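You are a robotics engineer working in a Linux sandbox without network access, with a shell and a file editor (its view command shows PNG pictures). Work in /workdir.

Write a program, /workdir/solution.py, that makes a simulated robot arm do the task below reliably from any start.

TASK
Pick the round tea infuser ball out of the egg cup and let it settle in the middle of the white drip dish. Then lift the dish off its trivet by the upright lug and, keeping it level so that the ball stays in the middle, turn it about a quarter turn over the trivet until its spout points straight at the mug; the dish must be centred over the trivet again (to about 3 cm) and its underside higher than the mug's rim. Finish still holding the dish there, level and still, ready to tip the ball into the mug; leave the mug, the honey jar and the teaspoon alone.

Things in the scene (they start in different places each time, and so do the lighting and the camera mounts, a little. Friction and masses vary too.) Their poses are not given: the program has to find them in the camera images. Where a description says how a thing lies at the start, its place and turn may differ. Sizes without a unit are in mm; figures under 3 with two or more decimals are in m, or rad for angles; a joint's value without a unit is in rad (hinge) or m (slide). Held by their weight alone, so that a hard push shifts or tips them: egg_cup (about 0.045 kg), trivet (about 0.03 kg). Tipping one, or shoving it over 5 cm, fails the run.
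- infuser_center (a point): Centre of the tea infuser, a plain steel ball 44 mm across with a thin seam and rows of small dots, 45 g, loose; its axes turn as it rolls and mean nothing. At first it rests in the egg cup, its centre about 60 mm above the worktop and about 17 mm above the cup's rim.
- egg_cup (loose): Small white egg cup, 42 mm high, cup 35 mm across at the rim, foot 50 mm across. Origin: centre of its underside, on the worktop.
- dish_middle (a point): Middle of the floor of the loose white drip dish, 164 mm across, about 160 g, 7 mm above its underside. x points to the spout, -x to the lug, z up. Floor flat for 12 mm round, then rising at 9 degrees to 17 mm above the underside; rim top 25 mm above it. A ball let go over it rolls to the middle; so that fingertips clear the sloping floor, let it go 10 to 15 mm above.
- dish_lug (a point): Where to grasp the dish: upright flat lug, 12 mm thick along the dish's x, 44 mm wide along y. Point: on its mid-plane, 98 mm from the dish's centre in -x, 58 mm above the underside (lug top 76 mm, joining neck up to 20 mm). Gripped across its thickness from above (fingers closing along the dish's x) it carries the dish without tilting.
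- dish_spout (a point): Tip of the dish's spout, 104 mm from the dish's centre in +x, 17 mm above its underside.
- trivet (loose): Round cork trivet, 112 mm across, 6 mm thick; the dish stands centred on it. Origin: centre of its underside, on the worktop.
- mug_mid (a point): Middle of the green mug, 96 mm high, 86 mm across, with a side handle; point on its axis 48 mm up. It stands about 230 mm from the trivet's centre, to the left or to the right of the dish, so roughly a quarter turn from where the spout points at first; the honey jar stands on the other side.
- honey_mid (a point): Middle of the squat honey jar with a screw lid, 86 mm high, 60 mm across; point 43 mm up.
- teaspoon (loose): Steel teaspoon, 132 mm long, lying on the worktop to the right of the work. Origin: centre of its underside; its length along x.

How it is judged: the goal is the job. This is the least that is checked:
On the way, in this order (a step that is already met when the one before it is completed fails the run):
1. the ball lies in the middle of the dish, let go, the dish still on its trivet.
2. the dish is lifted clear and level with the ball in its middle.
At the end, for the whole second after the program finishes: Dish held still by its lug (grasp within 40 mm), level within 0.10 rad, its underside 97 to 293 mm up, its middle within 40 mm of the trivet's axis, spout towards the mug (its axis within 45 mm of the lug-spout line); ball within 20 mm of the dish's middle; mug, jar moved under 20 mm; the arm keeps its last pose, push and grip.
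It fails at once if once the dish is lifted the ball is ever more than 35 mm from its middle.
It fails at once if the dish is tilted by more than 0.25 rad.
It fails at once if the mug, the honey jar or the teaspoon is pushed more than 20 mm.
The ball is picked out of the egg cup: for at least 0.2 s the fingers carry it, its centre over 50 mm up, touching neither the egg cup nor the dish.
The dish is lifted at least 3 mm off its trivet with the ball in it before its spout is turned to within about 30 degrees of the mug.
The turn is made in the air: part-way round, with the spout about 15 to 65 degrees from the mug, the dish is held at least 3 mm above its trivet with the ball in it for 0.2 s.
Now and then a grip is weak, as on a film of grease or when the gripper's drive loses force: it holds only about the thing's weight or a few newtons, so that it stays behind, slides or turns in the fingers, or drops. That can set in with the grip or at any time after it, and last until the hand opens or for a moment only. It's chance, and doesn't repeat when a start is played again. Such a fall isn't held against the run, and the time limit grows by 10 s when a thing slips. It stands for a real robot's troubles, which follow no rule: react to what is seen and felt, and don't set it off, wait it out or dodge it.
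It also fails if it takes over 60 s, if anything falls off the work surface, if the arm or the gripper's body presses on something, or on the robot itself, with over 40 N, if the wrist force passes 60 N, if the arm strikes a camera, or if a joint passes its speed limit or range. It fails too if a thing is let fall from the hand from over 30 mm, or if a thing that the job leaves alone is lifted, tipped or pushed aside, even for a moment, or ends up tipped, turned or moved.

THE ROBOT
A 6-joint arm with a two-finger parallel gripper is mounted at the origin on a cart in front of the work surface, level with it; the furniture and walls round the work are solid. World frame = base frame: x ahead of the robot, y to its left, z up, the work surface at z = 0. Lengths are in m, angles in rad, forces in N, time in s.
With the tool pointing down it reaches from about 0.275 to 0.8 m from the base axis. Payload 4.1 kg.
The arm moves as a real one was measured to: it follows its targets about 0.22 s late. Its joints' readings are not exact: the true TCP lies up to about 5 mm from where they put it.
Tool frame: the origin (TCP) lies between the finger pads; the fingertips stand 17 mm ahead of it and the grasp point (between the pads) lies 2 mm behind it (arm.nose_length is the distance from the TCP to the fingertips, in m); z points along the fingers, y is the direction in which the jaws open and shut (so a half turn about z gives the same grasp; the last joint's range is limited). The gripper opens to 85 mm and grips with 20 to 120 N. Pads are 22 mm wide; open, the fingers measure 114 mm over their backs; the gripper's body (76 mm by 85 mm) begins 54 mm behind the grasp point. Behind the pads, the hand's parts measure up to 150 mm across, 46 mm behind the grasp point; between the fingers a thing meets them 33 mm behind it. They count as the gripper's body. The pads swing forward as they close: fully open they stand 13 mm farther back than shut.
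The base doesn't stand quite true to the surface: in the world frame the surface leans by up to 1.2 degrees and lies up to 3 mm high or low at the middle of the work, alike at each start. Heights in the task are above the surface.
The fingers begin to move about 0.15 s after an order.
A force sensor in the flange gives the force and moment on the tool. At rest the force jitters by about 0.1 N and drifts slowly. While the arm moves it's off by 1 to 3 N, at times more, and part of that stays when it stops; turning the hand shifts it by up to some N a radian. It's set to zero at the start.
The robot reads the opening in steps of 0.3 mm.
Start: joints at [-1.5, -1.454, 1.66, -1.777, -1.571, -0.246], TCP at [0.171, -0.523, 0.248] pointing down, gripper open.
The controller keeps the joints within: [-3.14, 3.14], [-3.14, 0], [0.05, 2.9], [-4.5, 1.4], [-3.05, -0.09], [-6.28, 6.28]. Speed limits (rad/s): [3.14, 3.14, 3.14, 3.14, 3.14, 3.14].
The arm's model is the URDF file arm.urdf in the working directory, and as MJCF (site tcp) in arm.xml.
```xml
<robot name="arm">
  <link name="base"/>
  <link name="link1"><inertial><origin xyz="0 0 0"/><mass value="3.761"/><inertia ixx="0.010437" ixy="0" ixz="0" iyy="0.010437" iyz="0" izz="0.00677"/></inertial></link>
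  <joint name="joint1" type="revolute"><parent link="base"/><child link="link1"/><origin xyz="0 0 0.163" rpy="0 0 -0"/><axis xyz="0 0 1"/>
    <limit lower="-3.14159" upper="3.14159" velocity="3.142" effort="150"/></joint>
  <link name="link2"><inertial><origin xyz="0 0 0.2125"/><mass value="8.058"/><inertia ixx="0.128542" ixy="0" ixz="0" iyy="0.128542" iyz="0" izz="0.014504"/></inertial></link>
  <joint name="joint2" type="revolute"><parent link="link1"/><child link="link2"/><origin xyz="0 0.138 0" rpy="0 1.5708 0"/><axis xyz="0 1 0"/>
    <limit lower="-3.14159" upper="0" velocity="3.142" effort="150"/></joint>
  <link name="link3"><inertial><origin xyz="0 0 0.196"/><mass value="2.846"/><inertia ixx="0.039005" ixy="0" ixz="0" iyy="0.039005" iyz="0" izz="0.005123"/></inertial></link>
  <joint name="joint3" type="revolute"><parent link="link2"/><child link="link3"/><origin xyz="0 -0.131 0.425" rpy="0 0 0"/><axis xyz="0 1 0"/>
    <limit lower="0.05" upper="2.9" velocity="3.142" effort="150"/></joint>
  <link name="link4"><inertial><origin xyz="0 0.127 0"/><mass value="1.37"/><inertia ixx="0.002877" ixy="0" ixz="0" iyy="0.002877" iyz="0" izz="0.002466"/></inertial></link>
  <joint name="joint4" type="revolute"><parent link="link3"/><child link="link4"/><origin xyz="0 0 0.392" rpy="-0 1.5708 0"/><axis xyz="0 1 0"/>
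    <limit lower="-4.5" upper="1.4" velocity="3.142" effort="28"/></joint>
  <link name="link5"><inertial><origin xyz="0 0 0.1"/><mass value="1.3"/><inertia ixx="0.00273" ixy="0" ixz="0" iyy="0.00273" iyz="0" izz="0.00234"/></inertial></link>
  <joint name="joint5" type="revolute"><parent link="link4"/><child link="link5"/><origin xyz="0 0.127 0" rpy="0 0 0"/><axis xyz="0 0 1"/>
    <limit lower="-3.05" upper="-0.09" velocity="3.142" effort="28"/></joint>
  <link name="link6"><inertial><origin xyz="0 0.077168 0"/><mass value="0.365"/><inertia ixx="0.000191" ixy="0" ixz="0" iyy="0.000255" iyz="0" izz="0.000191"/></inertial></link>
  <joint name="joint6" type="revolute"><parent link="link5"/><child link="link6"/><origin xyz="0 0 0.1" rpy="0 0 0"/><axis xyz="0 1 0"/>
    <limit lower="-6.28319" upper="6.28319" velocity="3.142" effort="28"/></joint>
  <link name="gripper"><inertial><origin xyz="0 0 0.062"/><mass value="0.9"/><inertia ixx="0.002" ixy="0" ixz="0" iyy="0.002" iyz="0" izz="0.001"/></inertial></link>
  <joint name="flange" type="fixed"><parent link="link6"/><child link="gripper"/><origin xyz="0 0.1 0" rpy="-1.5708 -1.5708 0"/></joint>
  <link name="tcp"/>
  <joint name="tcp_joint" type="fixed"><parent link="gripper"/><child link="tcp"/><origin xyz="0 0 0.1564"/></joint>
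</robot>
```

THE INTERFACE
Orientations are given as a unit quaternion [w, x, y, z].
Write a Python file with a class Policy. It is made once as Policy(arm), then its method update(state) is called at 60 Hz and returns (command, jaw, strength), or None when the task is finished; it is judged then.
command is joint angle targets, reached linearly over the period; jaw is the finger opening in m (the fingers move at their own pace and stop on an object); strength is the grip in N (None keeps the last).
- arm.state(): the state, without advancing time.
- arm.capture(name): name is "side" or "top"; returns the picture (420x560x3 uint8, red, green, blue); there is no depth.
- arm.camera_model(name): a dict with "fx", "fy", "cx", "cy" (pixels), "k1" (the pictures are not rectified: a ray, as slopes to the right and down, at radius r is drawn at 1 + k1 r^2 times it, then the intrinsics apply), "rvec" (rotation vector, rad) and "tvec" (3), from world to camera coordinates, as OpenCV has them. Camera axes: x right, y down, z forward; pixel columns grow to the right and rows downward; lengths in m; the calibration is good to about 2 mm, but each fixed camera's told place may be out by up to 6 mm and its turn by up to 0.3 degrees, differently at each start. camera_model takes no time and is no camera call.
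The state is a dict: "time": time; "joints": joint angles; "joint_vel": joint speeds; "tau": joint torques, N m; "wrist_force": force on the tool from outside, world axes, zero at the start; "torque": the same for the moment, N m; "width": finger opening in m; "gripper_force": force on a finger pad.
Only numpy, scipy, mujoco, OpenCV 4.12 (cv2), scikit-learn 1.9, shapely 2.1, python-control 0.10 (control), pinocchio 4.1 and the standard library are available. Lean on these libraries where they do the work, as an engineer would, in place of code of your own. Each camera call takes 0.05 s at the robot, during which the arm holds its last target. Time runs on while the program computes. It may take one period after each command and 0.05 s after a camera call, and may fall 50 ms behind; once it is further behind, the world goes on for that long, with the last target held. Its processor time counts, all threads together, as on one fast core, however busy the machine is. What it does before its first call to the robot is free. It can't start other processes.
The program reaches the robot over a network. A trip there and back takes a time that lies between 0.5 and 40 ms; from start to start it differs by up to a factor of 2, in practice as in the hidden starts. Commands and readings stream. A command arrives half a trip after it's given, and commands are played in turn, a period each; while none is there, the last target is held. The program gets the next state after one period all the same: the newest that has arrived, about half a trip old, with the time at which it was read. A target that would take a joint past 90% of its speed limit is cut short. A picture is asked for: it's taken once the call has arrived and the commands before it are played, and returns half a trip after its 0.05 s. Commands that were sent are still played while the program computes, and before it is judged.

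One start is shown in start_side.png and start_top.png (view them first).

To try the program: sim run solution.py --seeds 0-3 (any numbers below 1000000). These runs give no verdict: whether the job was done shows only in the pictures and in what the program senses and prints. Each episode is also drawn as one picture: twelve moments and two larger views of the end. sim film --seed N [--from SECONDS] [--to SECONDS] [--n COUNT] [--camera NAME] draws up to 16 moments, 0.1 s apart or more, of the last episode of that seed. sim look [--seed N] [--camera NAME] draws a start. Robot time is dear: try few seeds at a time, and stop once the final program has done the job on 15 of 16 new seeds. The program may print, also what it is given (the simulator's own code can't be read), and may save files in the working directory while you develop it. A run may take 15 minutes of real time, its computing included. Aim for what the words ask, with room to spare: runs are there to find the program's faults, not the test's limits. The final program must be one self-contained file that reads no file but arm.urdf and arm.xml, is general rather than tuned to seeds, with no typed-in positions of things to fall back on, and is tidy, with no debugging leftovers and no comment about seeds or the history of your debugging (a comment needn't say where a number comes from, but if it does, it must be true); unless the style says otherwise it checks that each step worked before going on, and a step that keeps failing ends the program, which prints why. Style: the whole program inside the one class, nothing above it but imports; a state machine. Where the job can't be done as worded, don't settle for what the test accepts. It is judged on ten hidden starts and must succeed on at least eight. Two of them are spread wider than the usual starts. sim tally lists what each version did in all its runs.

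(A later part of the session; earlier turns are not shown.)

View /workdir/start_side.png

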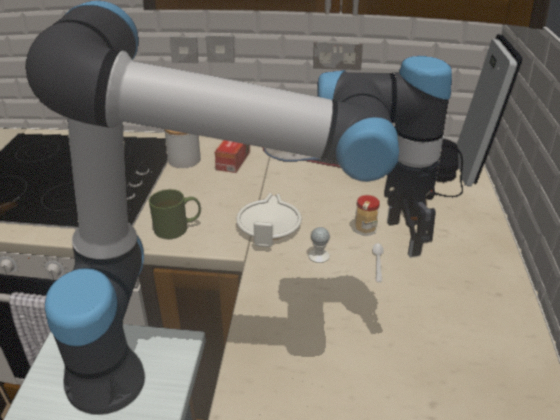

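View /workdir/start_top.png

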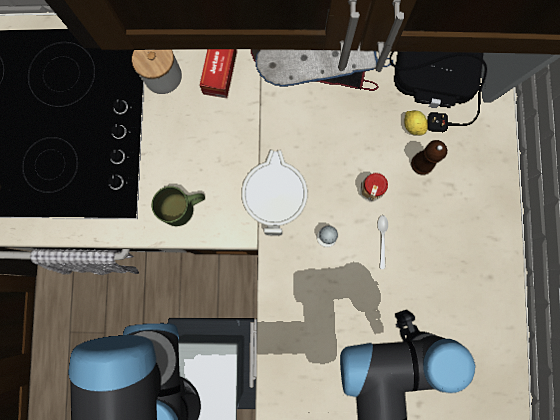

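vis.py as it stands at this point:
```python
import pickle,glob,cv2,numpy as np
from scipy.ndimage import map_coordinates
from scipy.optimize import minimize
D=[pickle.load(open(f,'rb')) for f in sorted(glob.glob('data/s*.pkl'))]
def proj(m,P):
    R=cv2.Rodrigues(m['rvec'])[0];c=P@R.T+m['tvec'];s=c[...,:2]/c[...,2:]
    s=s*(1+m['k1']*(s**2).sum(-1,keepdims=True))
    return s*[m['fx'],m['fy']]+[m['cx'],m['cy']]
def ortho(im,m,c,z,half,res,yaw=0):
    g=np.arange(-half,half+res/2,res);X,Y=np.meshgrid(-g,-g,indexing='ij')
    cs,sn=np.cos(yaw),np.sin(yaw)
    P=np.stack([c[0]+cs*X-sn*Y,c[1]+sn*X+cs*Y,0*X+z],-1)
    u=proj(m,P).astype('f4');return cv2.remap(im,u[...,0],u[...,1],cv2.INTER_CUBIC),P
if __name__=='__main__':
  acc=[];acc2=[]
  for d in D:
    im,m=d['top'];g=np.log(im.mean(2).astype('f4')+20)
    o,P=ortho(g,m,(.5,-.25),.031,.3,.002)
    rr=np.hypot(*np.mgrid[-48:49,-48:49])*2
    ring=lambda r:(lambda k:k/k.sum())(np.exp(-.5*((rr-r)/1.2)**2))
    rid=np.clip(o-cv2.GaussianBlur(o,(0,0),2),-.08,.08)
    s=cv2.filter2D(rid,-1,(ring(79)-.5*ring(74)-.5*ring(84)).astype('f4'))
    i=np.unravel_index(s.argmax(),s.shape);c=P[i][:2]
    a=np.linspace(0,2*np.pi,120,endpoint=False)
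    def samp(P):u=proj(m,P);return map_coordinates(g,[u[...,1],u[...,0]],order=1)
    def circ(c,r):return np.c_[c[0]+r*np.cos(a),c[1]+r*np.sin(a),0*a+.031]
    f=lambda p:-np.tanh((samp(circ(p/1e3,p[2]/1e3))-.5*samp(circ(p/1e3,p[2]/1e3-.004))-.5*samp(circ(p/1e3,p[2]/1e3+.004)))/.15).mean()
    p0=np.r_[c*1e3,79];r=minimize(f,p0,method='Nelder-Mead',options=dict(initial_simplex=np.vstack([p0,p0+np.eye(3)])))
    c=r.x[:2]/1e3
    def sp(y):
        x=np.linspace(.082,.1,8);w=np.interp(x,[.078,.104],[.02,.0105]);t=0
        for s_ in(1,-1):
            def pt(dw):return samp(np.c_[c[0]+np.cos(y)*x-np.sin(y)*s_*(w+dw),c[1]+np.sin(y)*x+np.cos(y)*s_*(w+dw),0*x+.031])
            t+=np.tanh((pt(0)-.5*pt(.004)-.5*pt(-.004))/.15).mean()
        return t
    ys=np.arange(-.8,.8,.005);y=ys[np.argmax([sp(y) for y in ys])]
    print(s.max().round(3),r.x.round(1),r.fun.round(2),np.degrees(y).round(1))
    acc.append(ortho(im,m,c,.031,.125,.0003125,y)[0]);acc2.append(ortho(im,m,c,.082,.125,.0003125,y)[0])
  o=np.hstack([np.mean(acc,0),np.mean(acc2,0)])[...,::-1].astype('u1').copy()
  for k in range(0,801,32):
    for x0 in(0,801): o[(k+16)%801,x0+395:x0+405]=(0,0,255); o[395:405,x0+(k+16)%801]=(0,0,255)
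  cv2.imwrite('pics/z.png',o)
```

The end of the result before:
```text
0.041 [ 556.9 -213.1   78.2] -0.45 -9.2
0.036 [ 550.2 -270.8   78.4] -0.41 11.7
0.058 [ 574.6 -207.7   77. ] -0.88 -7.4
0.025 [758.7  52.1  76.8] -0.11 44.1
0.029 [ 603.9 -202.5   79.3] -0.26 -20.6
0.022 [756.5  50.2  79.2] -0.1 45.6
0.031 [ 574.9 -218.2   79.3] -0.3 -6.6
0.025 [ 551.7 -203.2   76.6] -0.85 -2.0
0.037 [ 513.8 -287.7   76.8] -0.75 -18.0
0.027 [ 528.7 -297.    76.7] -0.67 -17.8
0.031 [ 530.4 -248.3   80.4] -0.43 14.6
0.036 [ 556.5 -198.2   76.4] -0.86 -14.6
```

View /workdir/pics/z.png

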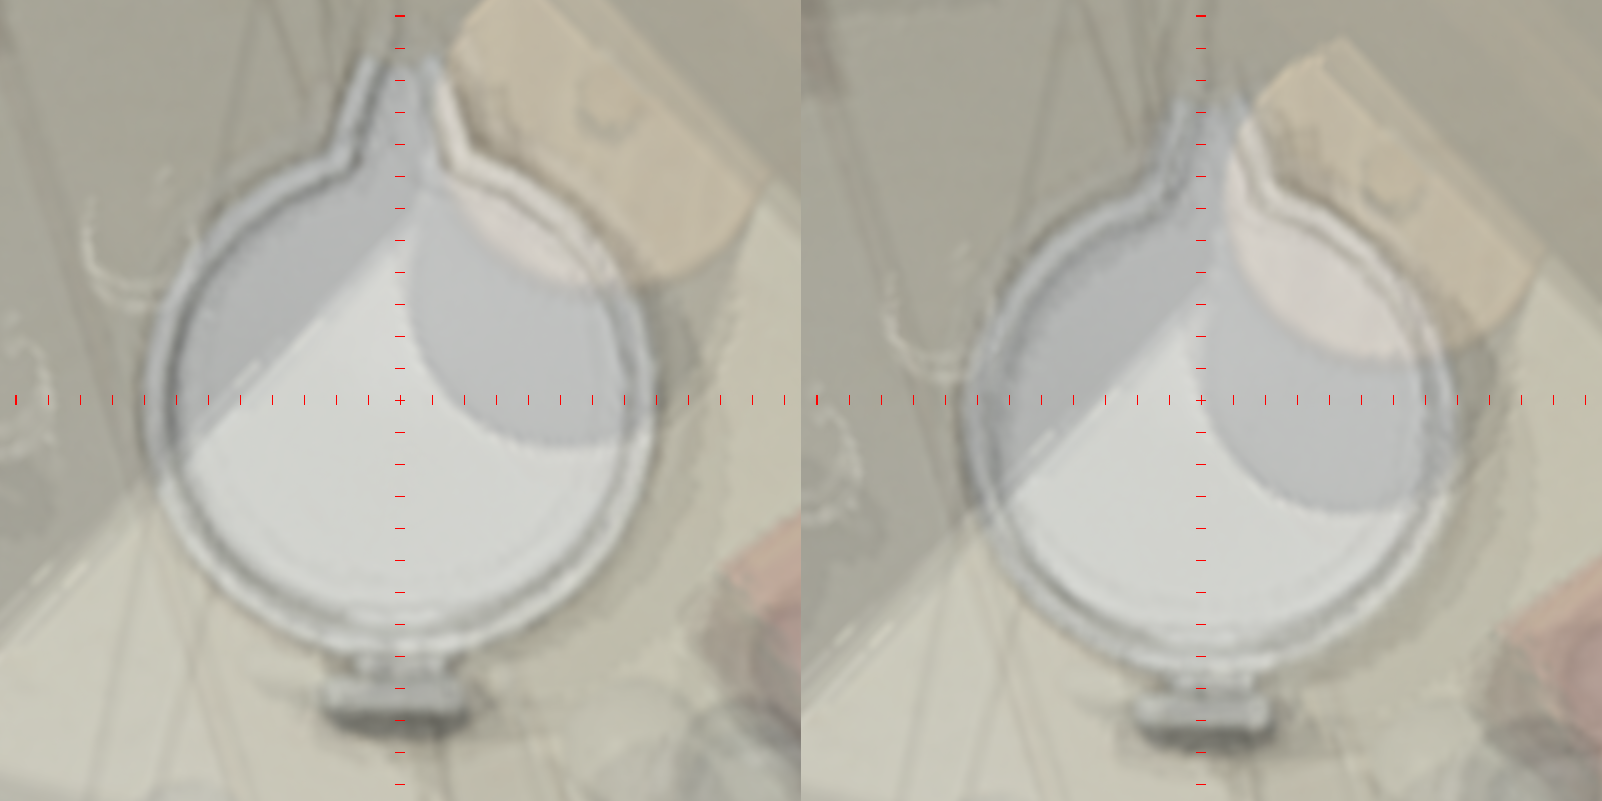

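```bash
cd /workdir; sed -i 's/ring(79)-.5\*ring(74)-.5\*ring(84)/ring(76.5)-.5*ring(72)-.5*ring(81)/; s/c\*1e3,79/c*1e3,76.5/; s/\[.078,.104\],\[.02,.0105\]/[.076,.105],[.017,.0095]/' vis.py; python vis.py
```

View /workdir/pics/z.png

```text
0.101 [ 565.3 -204.3   76.8] -0.84 -16.3
0.105 [ 559.6 -280.4   76.6] -0.86 12.3
0.093 [ 574.6 -207.7   77. ] -0.88 -7.7
0.098 [ 528.1 -210.9   76.6] -0.84 6.6
0.102 [ 600.  -199.8   76.1] -0.76 -13.5
0.098 [ 526.9 -210.4   76.2] -0.73 -1.7
0.093 [ 589.4 -217.3   76.5] -0.72 -4.3
0.106 [ 551.7 -203.2   76.6] -0.85 -2.0
0.102 [ 513.8 -287.7   76.8] -0.75 -18.0
0.087 [ 528.7 -297.    76.7] -0.67 -17.5
0.095 [ 544.5 -246.5   76.5] -0.77 11.7
0.1 [ 556.5 -198.2   76.4] -0.86 -15.2
```

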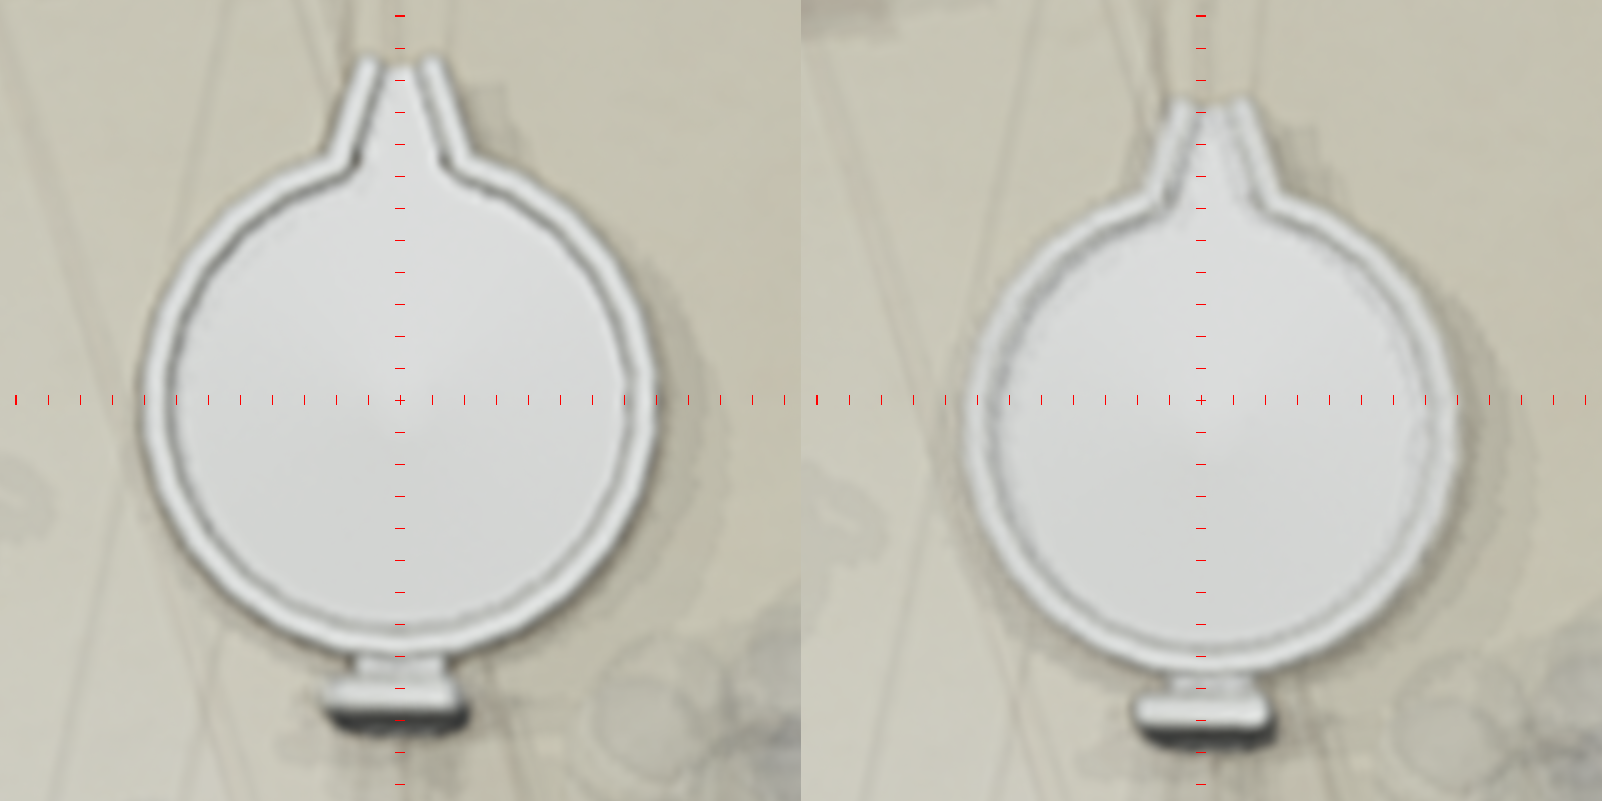

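```bash
cd /workdir; cat > t.py <<'E'
from vis import *
d=D[0]
cv2.imwrite('pics/z.png',np.vstack([cv2.resize((255*(d[n][0][:110,120:560,::-1]/255)**.6).astype('u1'),None,fx=4,fy=4,interpolation=cv2.INTER_CUBIC) for n in('top','side')]))
T=[]
for d in D:
    o,P=ortho(d['top'][0],d['top'][1],(.5,-.25),.06,.4,.002);o=cv2.GaussianBlur(o.astype('f4'),(0,0),1)+8
    r,g,b=o.transpose(2,0,1)
    green=(g>1.05*r)&(g>1.15*b)&(g<.7*np.median(g[150:250,150:250]))
    red=(r>1.6*g)&(r>1.6*b)
    v=o[...,::-1].clip(0,255).astype('u1').copy();v[green]=(0,255,0);v[red]=(255,0,255);T.append(v)
cv2.imwrite('pics/z2.png',np.vstack([np.hstack(T[i:i+4]) for i in range(0,12,4)]))
E
python t.py
```

View /workdir/pics/z.png

View /workdir/pics/z2.png

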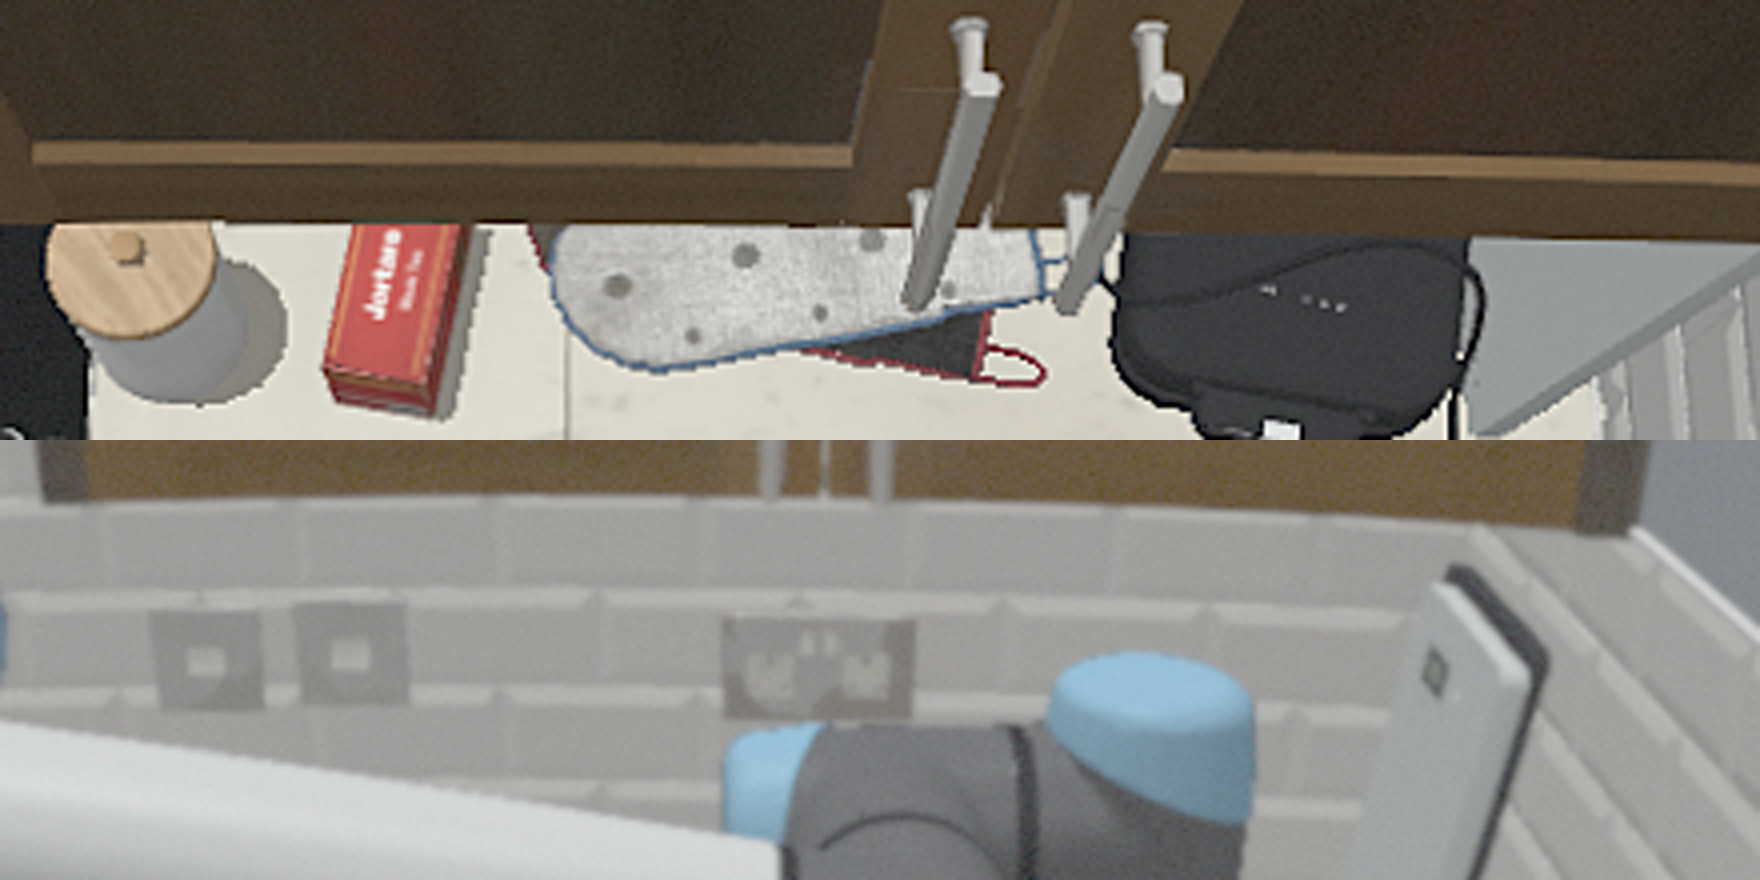

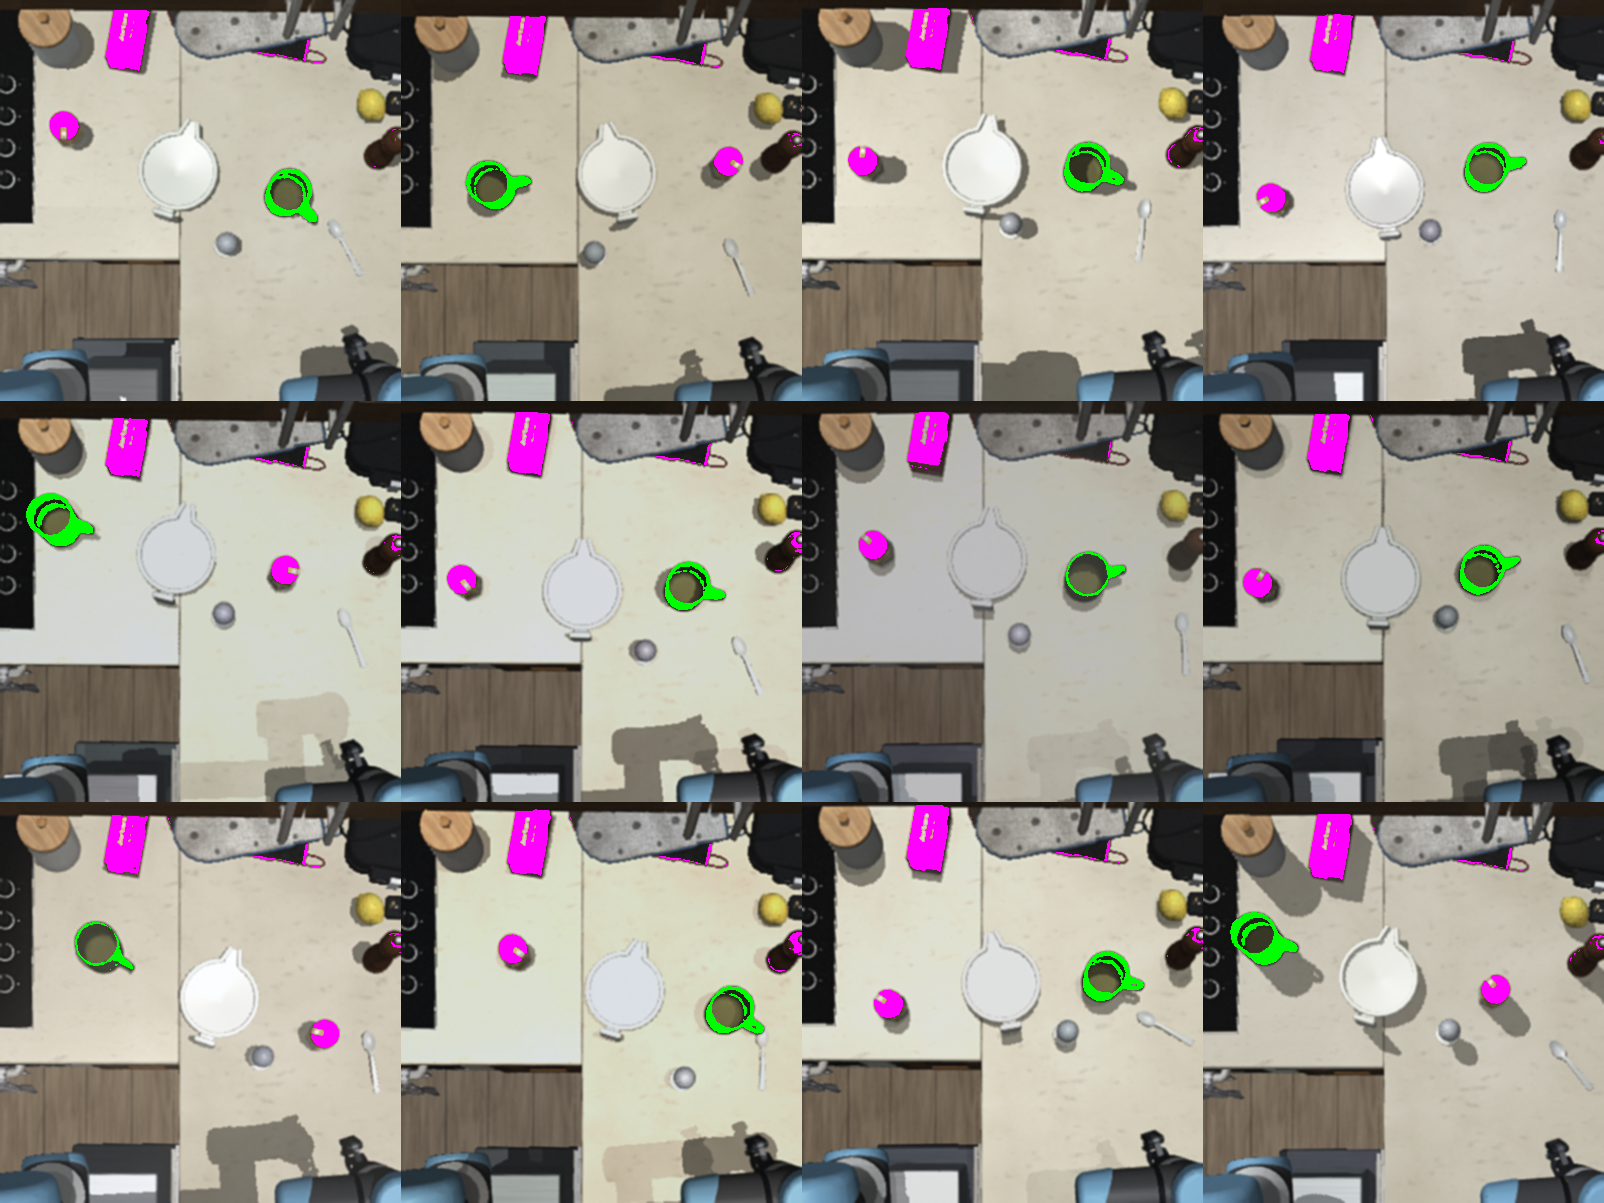

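```bash
cd /workdir; cat > t.py <<'E'
from vis import *
from scipy.optimize import least_squares
d=D[0]
for a,b in[((366.2,56.5),(326.2,14.2)),((348.5,76),(312.5,14))]:
    r=least_squares(lambda p:np.r_[proj(d['top'][1],p)-a,proj(d['side'][1],p)-b],[.7,-.4,.5]);print(r.x,r.fun)
import mujoco
m=mujoco.MjModel.from_xml_path('arm.xml');dd=mujoco.MjData(m);dd.qpos[:]=d['state']['joints'];mujoco.mj_kinematics(m,dd);print(dd.site_xpos,dd.site_xmat.reshape(3,3).round(3),dd.xpos)
E
python t.py
```

```text
[ 0.69747263 -0.40316558  0.47869569] [-0.79084041  0.05339886  1.09533714 -0.1730068 ]
[ 0.65861776 -0.37167118  0.48942787] [-0.70231961  0.05511263  0.96367607 -0.13473165]
[[ 0.17134447 -0.52260981  0.24831174]] [[ 0.312 -0.95  -0.   ]
 [-0.95  -0.312 -0.   ]
 [ 0.     0.    -1.   ]] [[ 0.          0.          0.        ]
 [ 0.          0.          0.163     ]
 [ 0.13765524  0.00974852  0.163     ]
 [ 0.01049574 -0.04911446  0.5850801 ]
 [ 0.03759893 -0.43182872  0.5047109 ]
 [ 0.16428166 -0.42285726  0.5047109 ]
 [ 0.1713458  -0.52260744  0.50471174]
 [ 0.1713455  -0.52260829  0.40471174]]
```

```bash
cd /workdir; cat > probe.py <<'E'
import numpy as np, pickle, os, mujoco
from scipy.spatial.transform import Rotation as Rot
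class Policy:
    def __init__(s, arm):
        s.m=mujoco.MjModel.from_xml_path('arm.xml');s.d=mujoco.MjData(s.m)
        s.arm=arm;s.st=arm.state();s.q=s.st['joints'].copy();s.jaw=0.;s.g=s.run();s.log=[];s.shots=[]
    def fk(s,q):
        s.d.qpos[:]=q;mujoco.mj_kinematics(s.m,s.d);return s.d.site_xpos[0].copy(),Rot.from_matrix(s.d.site_xmat[0].reshape(3,3))
    def ik(s,p,R):
        q=s.q.copy();J=np.zeros((6,6))
        for _ in range(3):
            a,B=s.fk(q);mujoco.mj_comPos(s.m,s.d);mujoco.mj_jacSite(s.m,s.d,J[:3],J[3:],0)
            q+=np.linalg.solve(J,np.r_[p-a,(R*B.inv()).as_rotvec()])
        return q
    def move(s,p,R,T):
        a,B=s.fk(s.q);w=(R*B.inv()).as_rotvec();n=int(T*60)
        for i in range(1,n+1):
            t=i/n;u=t**3*(10-15*t+6*t*t);s.q=s.ik(a+u*(p-a),Rot.from_rotvec(u*w)*B);yield
        for i in range(40):yield
    def shot(s):
        s.shots.append({**{n:(s.arm.capture(n),s.arm.camera_model(n)) for n in('top','side')},'state':s.arm.state()})
    def run(s):
        s.shot()
        down=lambda y:Rot.from_euler('z',y-np.pi/2)*Rot.from_euler('y',np.pi)
        yield from s.move(np.array([.38,-.34,.16]),Rot.from_euler('x',.7)*down(-np.pi),2.0);s.shot()
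        s.jaw=.03
        for i in range(40):yield
        s.shot();s.jaw=0
        yield from s.move(np.array([.38,-.34,.16]),Rot.from_euler('x',.7)*down(-np.pi*.75),1.0);s.shot()
        pickle.dump((s.shots,s.log),open('data/p_%d.pkl'%os.getpid(),'wb'))
    def update(s,st):
        s.st=st;s.log.append((st,s.q.copy()))
        try:next(s.g)
        except StopIteration:return None
        return s.q,s.jaw,30
E
sim run probe.py --seeds 6-8
cat > t.py <<'E'
from vis import *
import mujoco
m=mujoco.MjModel.from_xml_path('arm.xml');dd=mujoco.MjData(m)
def fk(q):
    dd.qpos[:]=q;mujoco.mj_kinematics(m,dd);return dd.site_xpos[0].copy(),dd.site_xmat.reshape(3,3).copy()
rows=[]
for f in sorted(glob.glob('data/p_*')):
    S,L=pickle.load(open(f,'rb'));row=[]
    for s in S[1:]:
        p,R=fk(s['state']['joints']);print(p,s['state']['width'],s['state']['wrist_force'],s['state']['torque'])
        for n in('top','side'):
            u=proj(s[n][1],p).astype(int)-[20,35];c=cv2.resize(s[n][0][u[1]:u[1]+64,u[0]:u[0]+64,::-1],None,fx=5,fy=5,interpolation=cv2.INTER_CUBIC)
            for a in(-1,1):
              for b in(-1,1):
                v=(proj(s[n][1],p+R@[.011*a,b*(s['state']['width']/2+.007),.017])-u+.5)*5;cv2.circle(c,tuple(v.astype(int).tolist()),2,(0,0,255),-1)
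            row.append(c)
    rows.append(np.hstack(row))
cv2.imwrite('pics/z.png',np.vstack(rows))
cv2.imwrite('pics/z2.png',np.hstack([S[1][n][0][...,::-1] for n in('top','side')]))
for st,q in L[:170:8]:print(round(st['time'],2),((fk(st['joints'])[0]-fk(q)[0])*1e3).round(1),st['wrist_force'].round(2),st['torque'].round(3),st['width'],round(st['gripper_force'],1))
p,R=fk(S[0]['state']['joints']);print([(z,proj(D[0]['side'][1],np.r_[p[:2],z]).round()) for z in(.54,.55,.56,.57)])
E
python t.py
```

View /workdir/pics/z.png

View /workdir/pics/z2.png

```text
seed 6: ran (6.77 s)
  peaks (forces smoothed over 0.04 s; joint_speed as a share of its limit): {'wrist_N': 0.45, 'joint_speed': 0.42}
seed 7: ran (6.76 s)
  peaks (forces smoothed over 0.04 s; joint_speed as a share of its limit): {'wrist_N': 0.45, 'joint_speed': 0.42}
seed 8: ran (6.77 s)
  peaks (forces smoothed over 0.04 s; joint_speed as a share of its limit): {'wrist_N': 0.45, 'joint_speed': 0.42}
seed 6 drawn, picture: /workdir/pics/film_15_6.png
seed 7 drawn, picture: /workdir/pics/film_15_7.png
seed 8 drawn, picture: /workdir/pics/film_15_8.png
3 run
[ 0.37999784 -0.34000673  0.15999759] 0.0 [-0.18763477 -1.80575662 -0.19124108] [-1.10003979 -0.00274903  0.0016929 ]
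[ 0.38000235 -0.34000237  0.15999975] 0.029973000000000003 [-0.19371073 -1.81765912 -0.15814837] [-1.11003912 -0.00842375  0.00727306]
[ 0.37999296 -0.34000242  0.16000053] 0.0 [-0.89370086 -1.18573765  1.32676455] [-1.06915708 -0.0088423   0.02284276]
[ 0.37999248 -0.34000853  0.16000405] 0.0 [ 0.38547103 -0.5534398   2.14463079] [-0.98806359  0.05489037  0.00627022]
[ 0.37999816 -0.34000035  0.15999994] 0.029973000000000003 [ 0.45751768 -0.56602366  2.14288176] [-0.98636801  0.04370697  0.00534128]
[ 0.37999833 -0.34000066  0.15999968] 0.0 [-2.34154929  0.0646368   2.64635514] [-1.03622289  0.15290364  0.05365626]
[ 0.37999947 -0.34000319  0.1600047 ] 0.0 [-1.46570347  0.4930744  -2.22587555] [-1.09078128  0.00161645  0.031053  ]
[ 0.38000223 -0.33999576  0.15999433] 0.029973000000000003 [-1.25672294  0.67492222 -2.06404252] [-1.08938187  0.00762512  0.03873665]
[ 0.37999951 -0.33999688  0.15999902] 0.0 [ 2.09431404 -0.69848116 -3.17365828] [-1.09294974  0.00115887 -0.0054511 ]
0.0 [0. 0. 0.] [0. 0. 0.] [-0.007  0.002  0.001] 0.085263 0.0
0.25 [-0.5 -0.5  0.2] [ 0.15 -0.19 -0.09] [-0.014  0.002  0.005] 0.085263 0.0
0.38 [-3.6 -3.1  1.5] [ 0.14 -0.03  0.06] [-0.011  0.021 -0.014] 0.07216800000000001 0.0
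0.52 [-9.5 -8.3  4. ] [-0.04  0.38 -0.1 ] [-0.039  0.037  0.006] 0.052962 0.0
0.65 [-17.  -14.9   7.2] [-0.2  -0.39  0.58] [-0.065  0.033  0.009] 0.032301 0.0
0.78 [-24.9 -22.   10.4] [-0.56  0.34 -0.68] [-0.131  0.034  0.012] 0.011058000000000002 0.0
0.92 [-31.9 -28.4  13.4] [-0.77  0.62 -1.13] [-0.212  0.035  0.013] 0.0 0.0
1.05 [-37.1 -33.3  15.6] [ 0.4  -0.28  0.2 ] [-0.314 -0.002  0.019] 0.0 0.0
1.18 [-39.9 -36.   16.7] [ 0.59  1.25 -1.09] [-0.44  -0.016  0.024] 0.0 0.0
1.32 [-40.  -36.2  16.6] [ 0.83 -0.34 -0.38] [-0.555 -0.04   0.014] 0.0 0.0
1.45 [-37.3 -33.8  15.5] [-1.54  0.13 -0.86] [-0.707 -0.046  0.02 ] 0.0 0.0
1.58 [-32.3 -29.2  13.3] [-0.22  1.2  -2.2 ] [-0.817 -0.045  0.005] 0.0 0.0
1.72 [-25.4 -22.9  10.5] [-0.65  0.55 -2.37] [-0.911 -0.053  0.004] 0.0 0.0
1.85 [-17.5 -15.7   7.2] [-1.16  0.81 -2.43] [-0.984 -0.053  0.002] 0.0 0.0
1.98 [-9.9 -8.8  4. ] [-0.63  0.55 -2.12] [-1.04e+00 -4.00e-02  1.00e-03] 0.0 0.0
2.12 [-4.1 -3.6  1.6] [-0.98  1.15 -2.59] [-1.076 -0.026  0.014] 0.0 0.0
2.25 [-1.3 -1.2  0.5] [-0.65  0.98 -2.55] [-1.092  0.005  0.031] 0.0 0.0
2.38 [-0.4 -0.4  0.1] [-1.07  0.95 -2.47] [-1.088  0.003  0.03 ] 0.0 0.0
2.52 [-0.1 -0.1  0. ] [-1.02  0.62 -2.29] [-1.098  0.008  0.039] 0.0 0.0
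2.65 [-0. -0.  0.] [-1.36  0.69 -2.18] [-1.092  0.002  0.039] 0.0 0.0
2.78 [-0. -0.  0.] [-1.06  0.69 -2.23] [-1.09   0.006  0.034] 0.0 0.0
3.03 [-0. -0.  0.] [-1.18  0.53 -2.18] [-1.094  0.009  0.04 ] 0.0 0.0
[(0.54, array([412.,  70.])), (0.55, array([412.,  64.])), (0.56, array([413.,  57.])), (0.57, array([413.,  51.]))]
```

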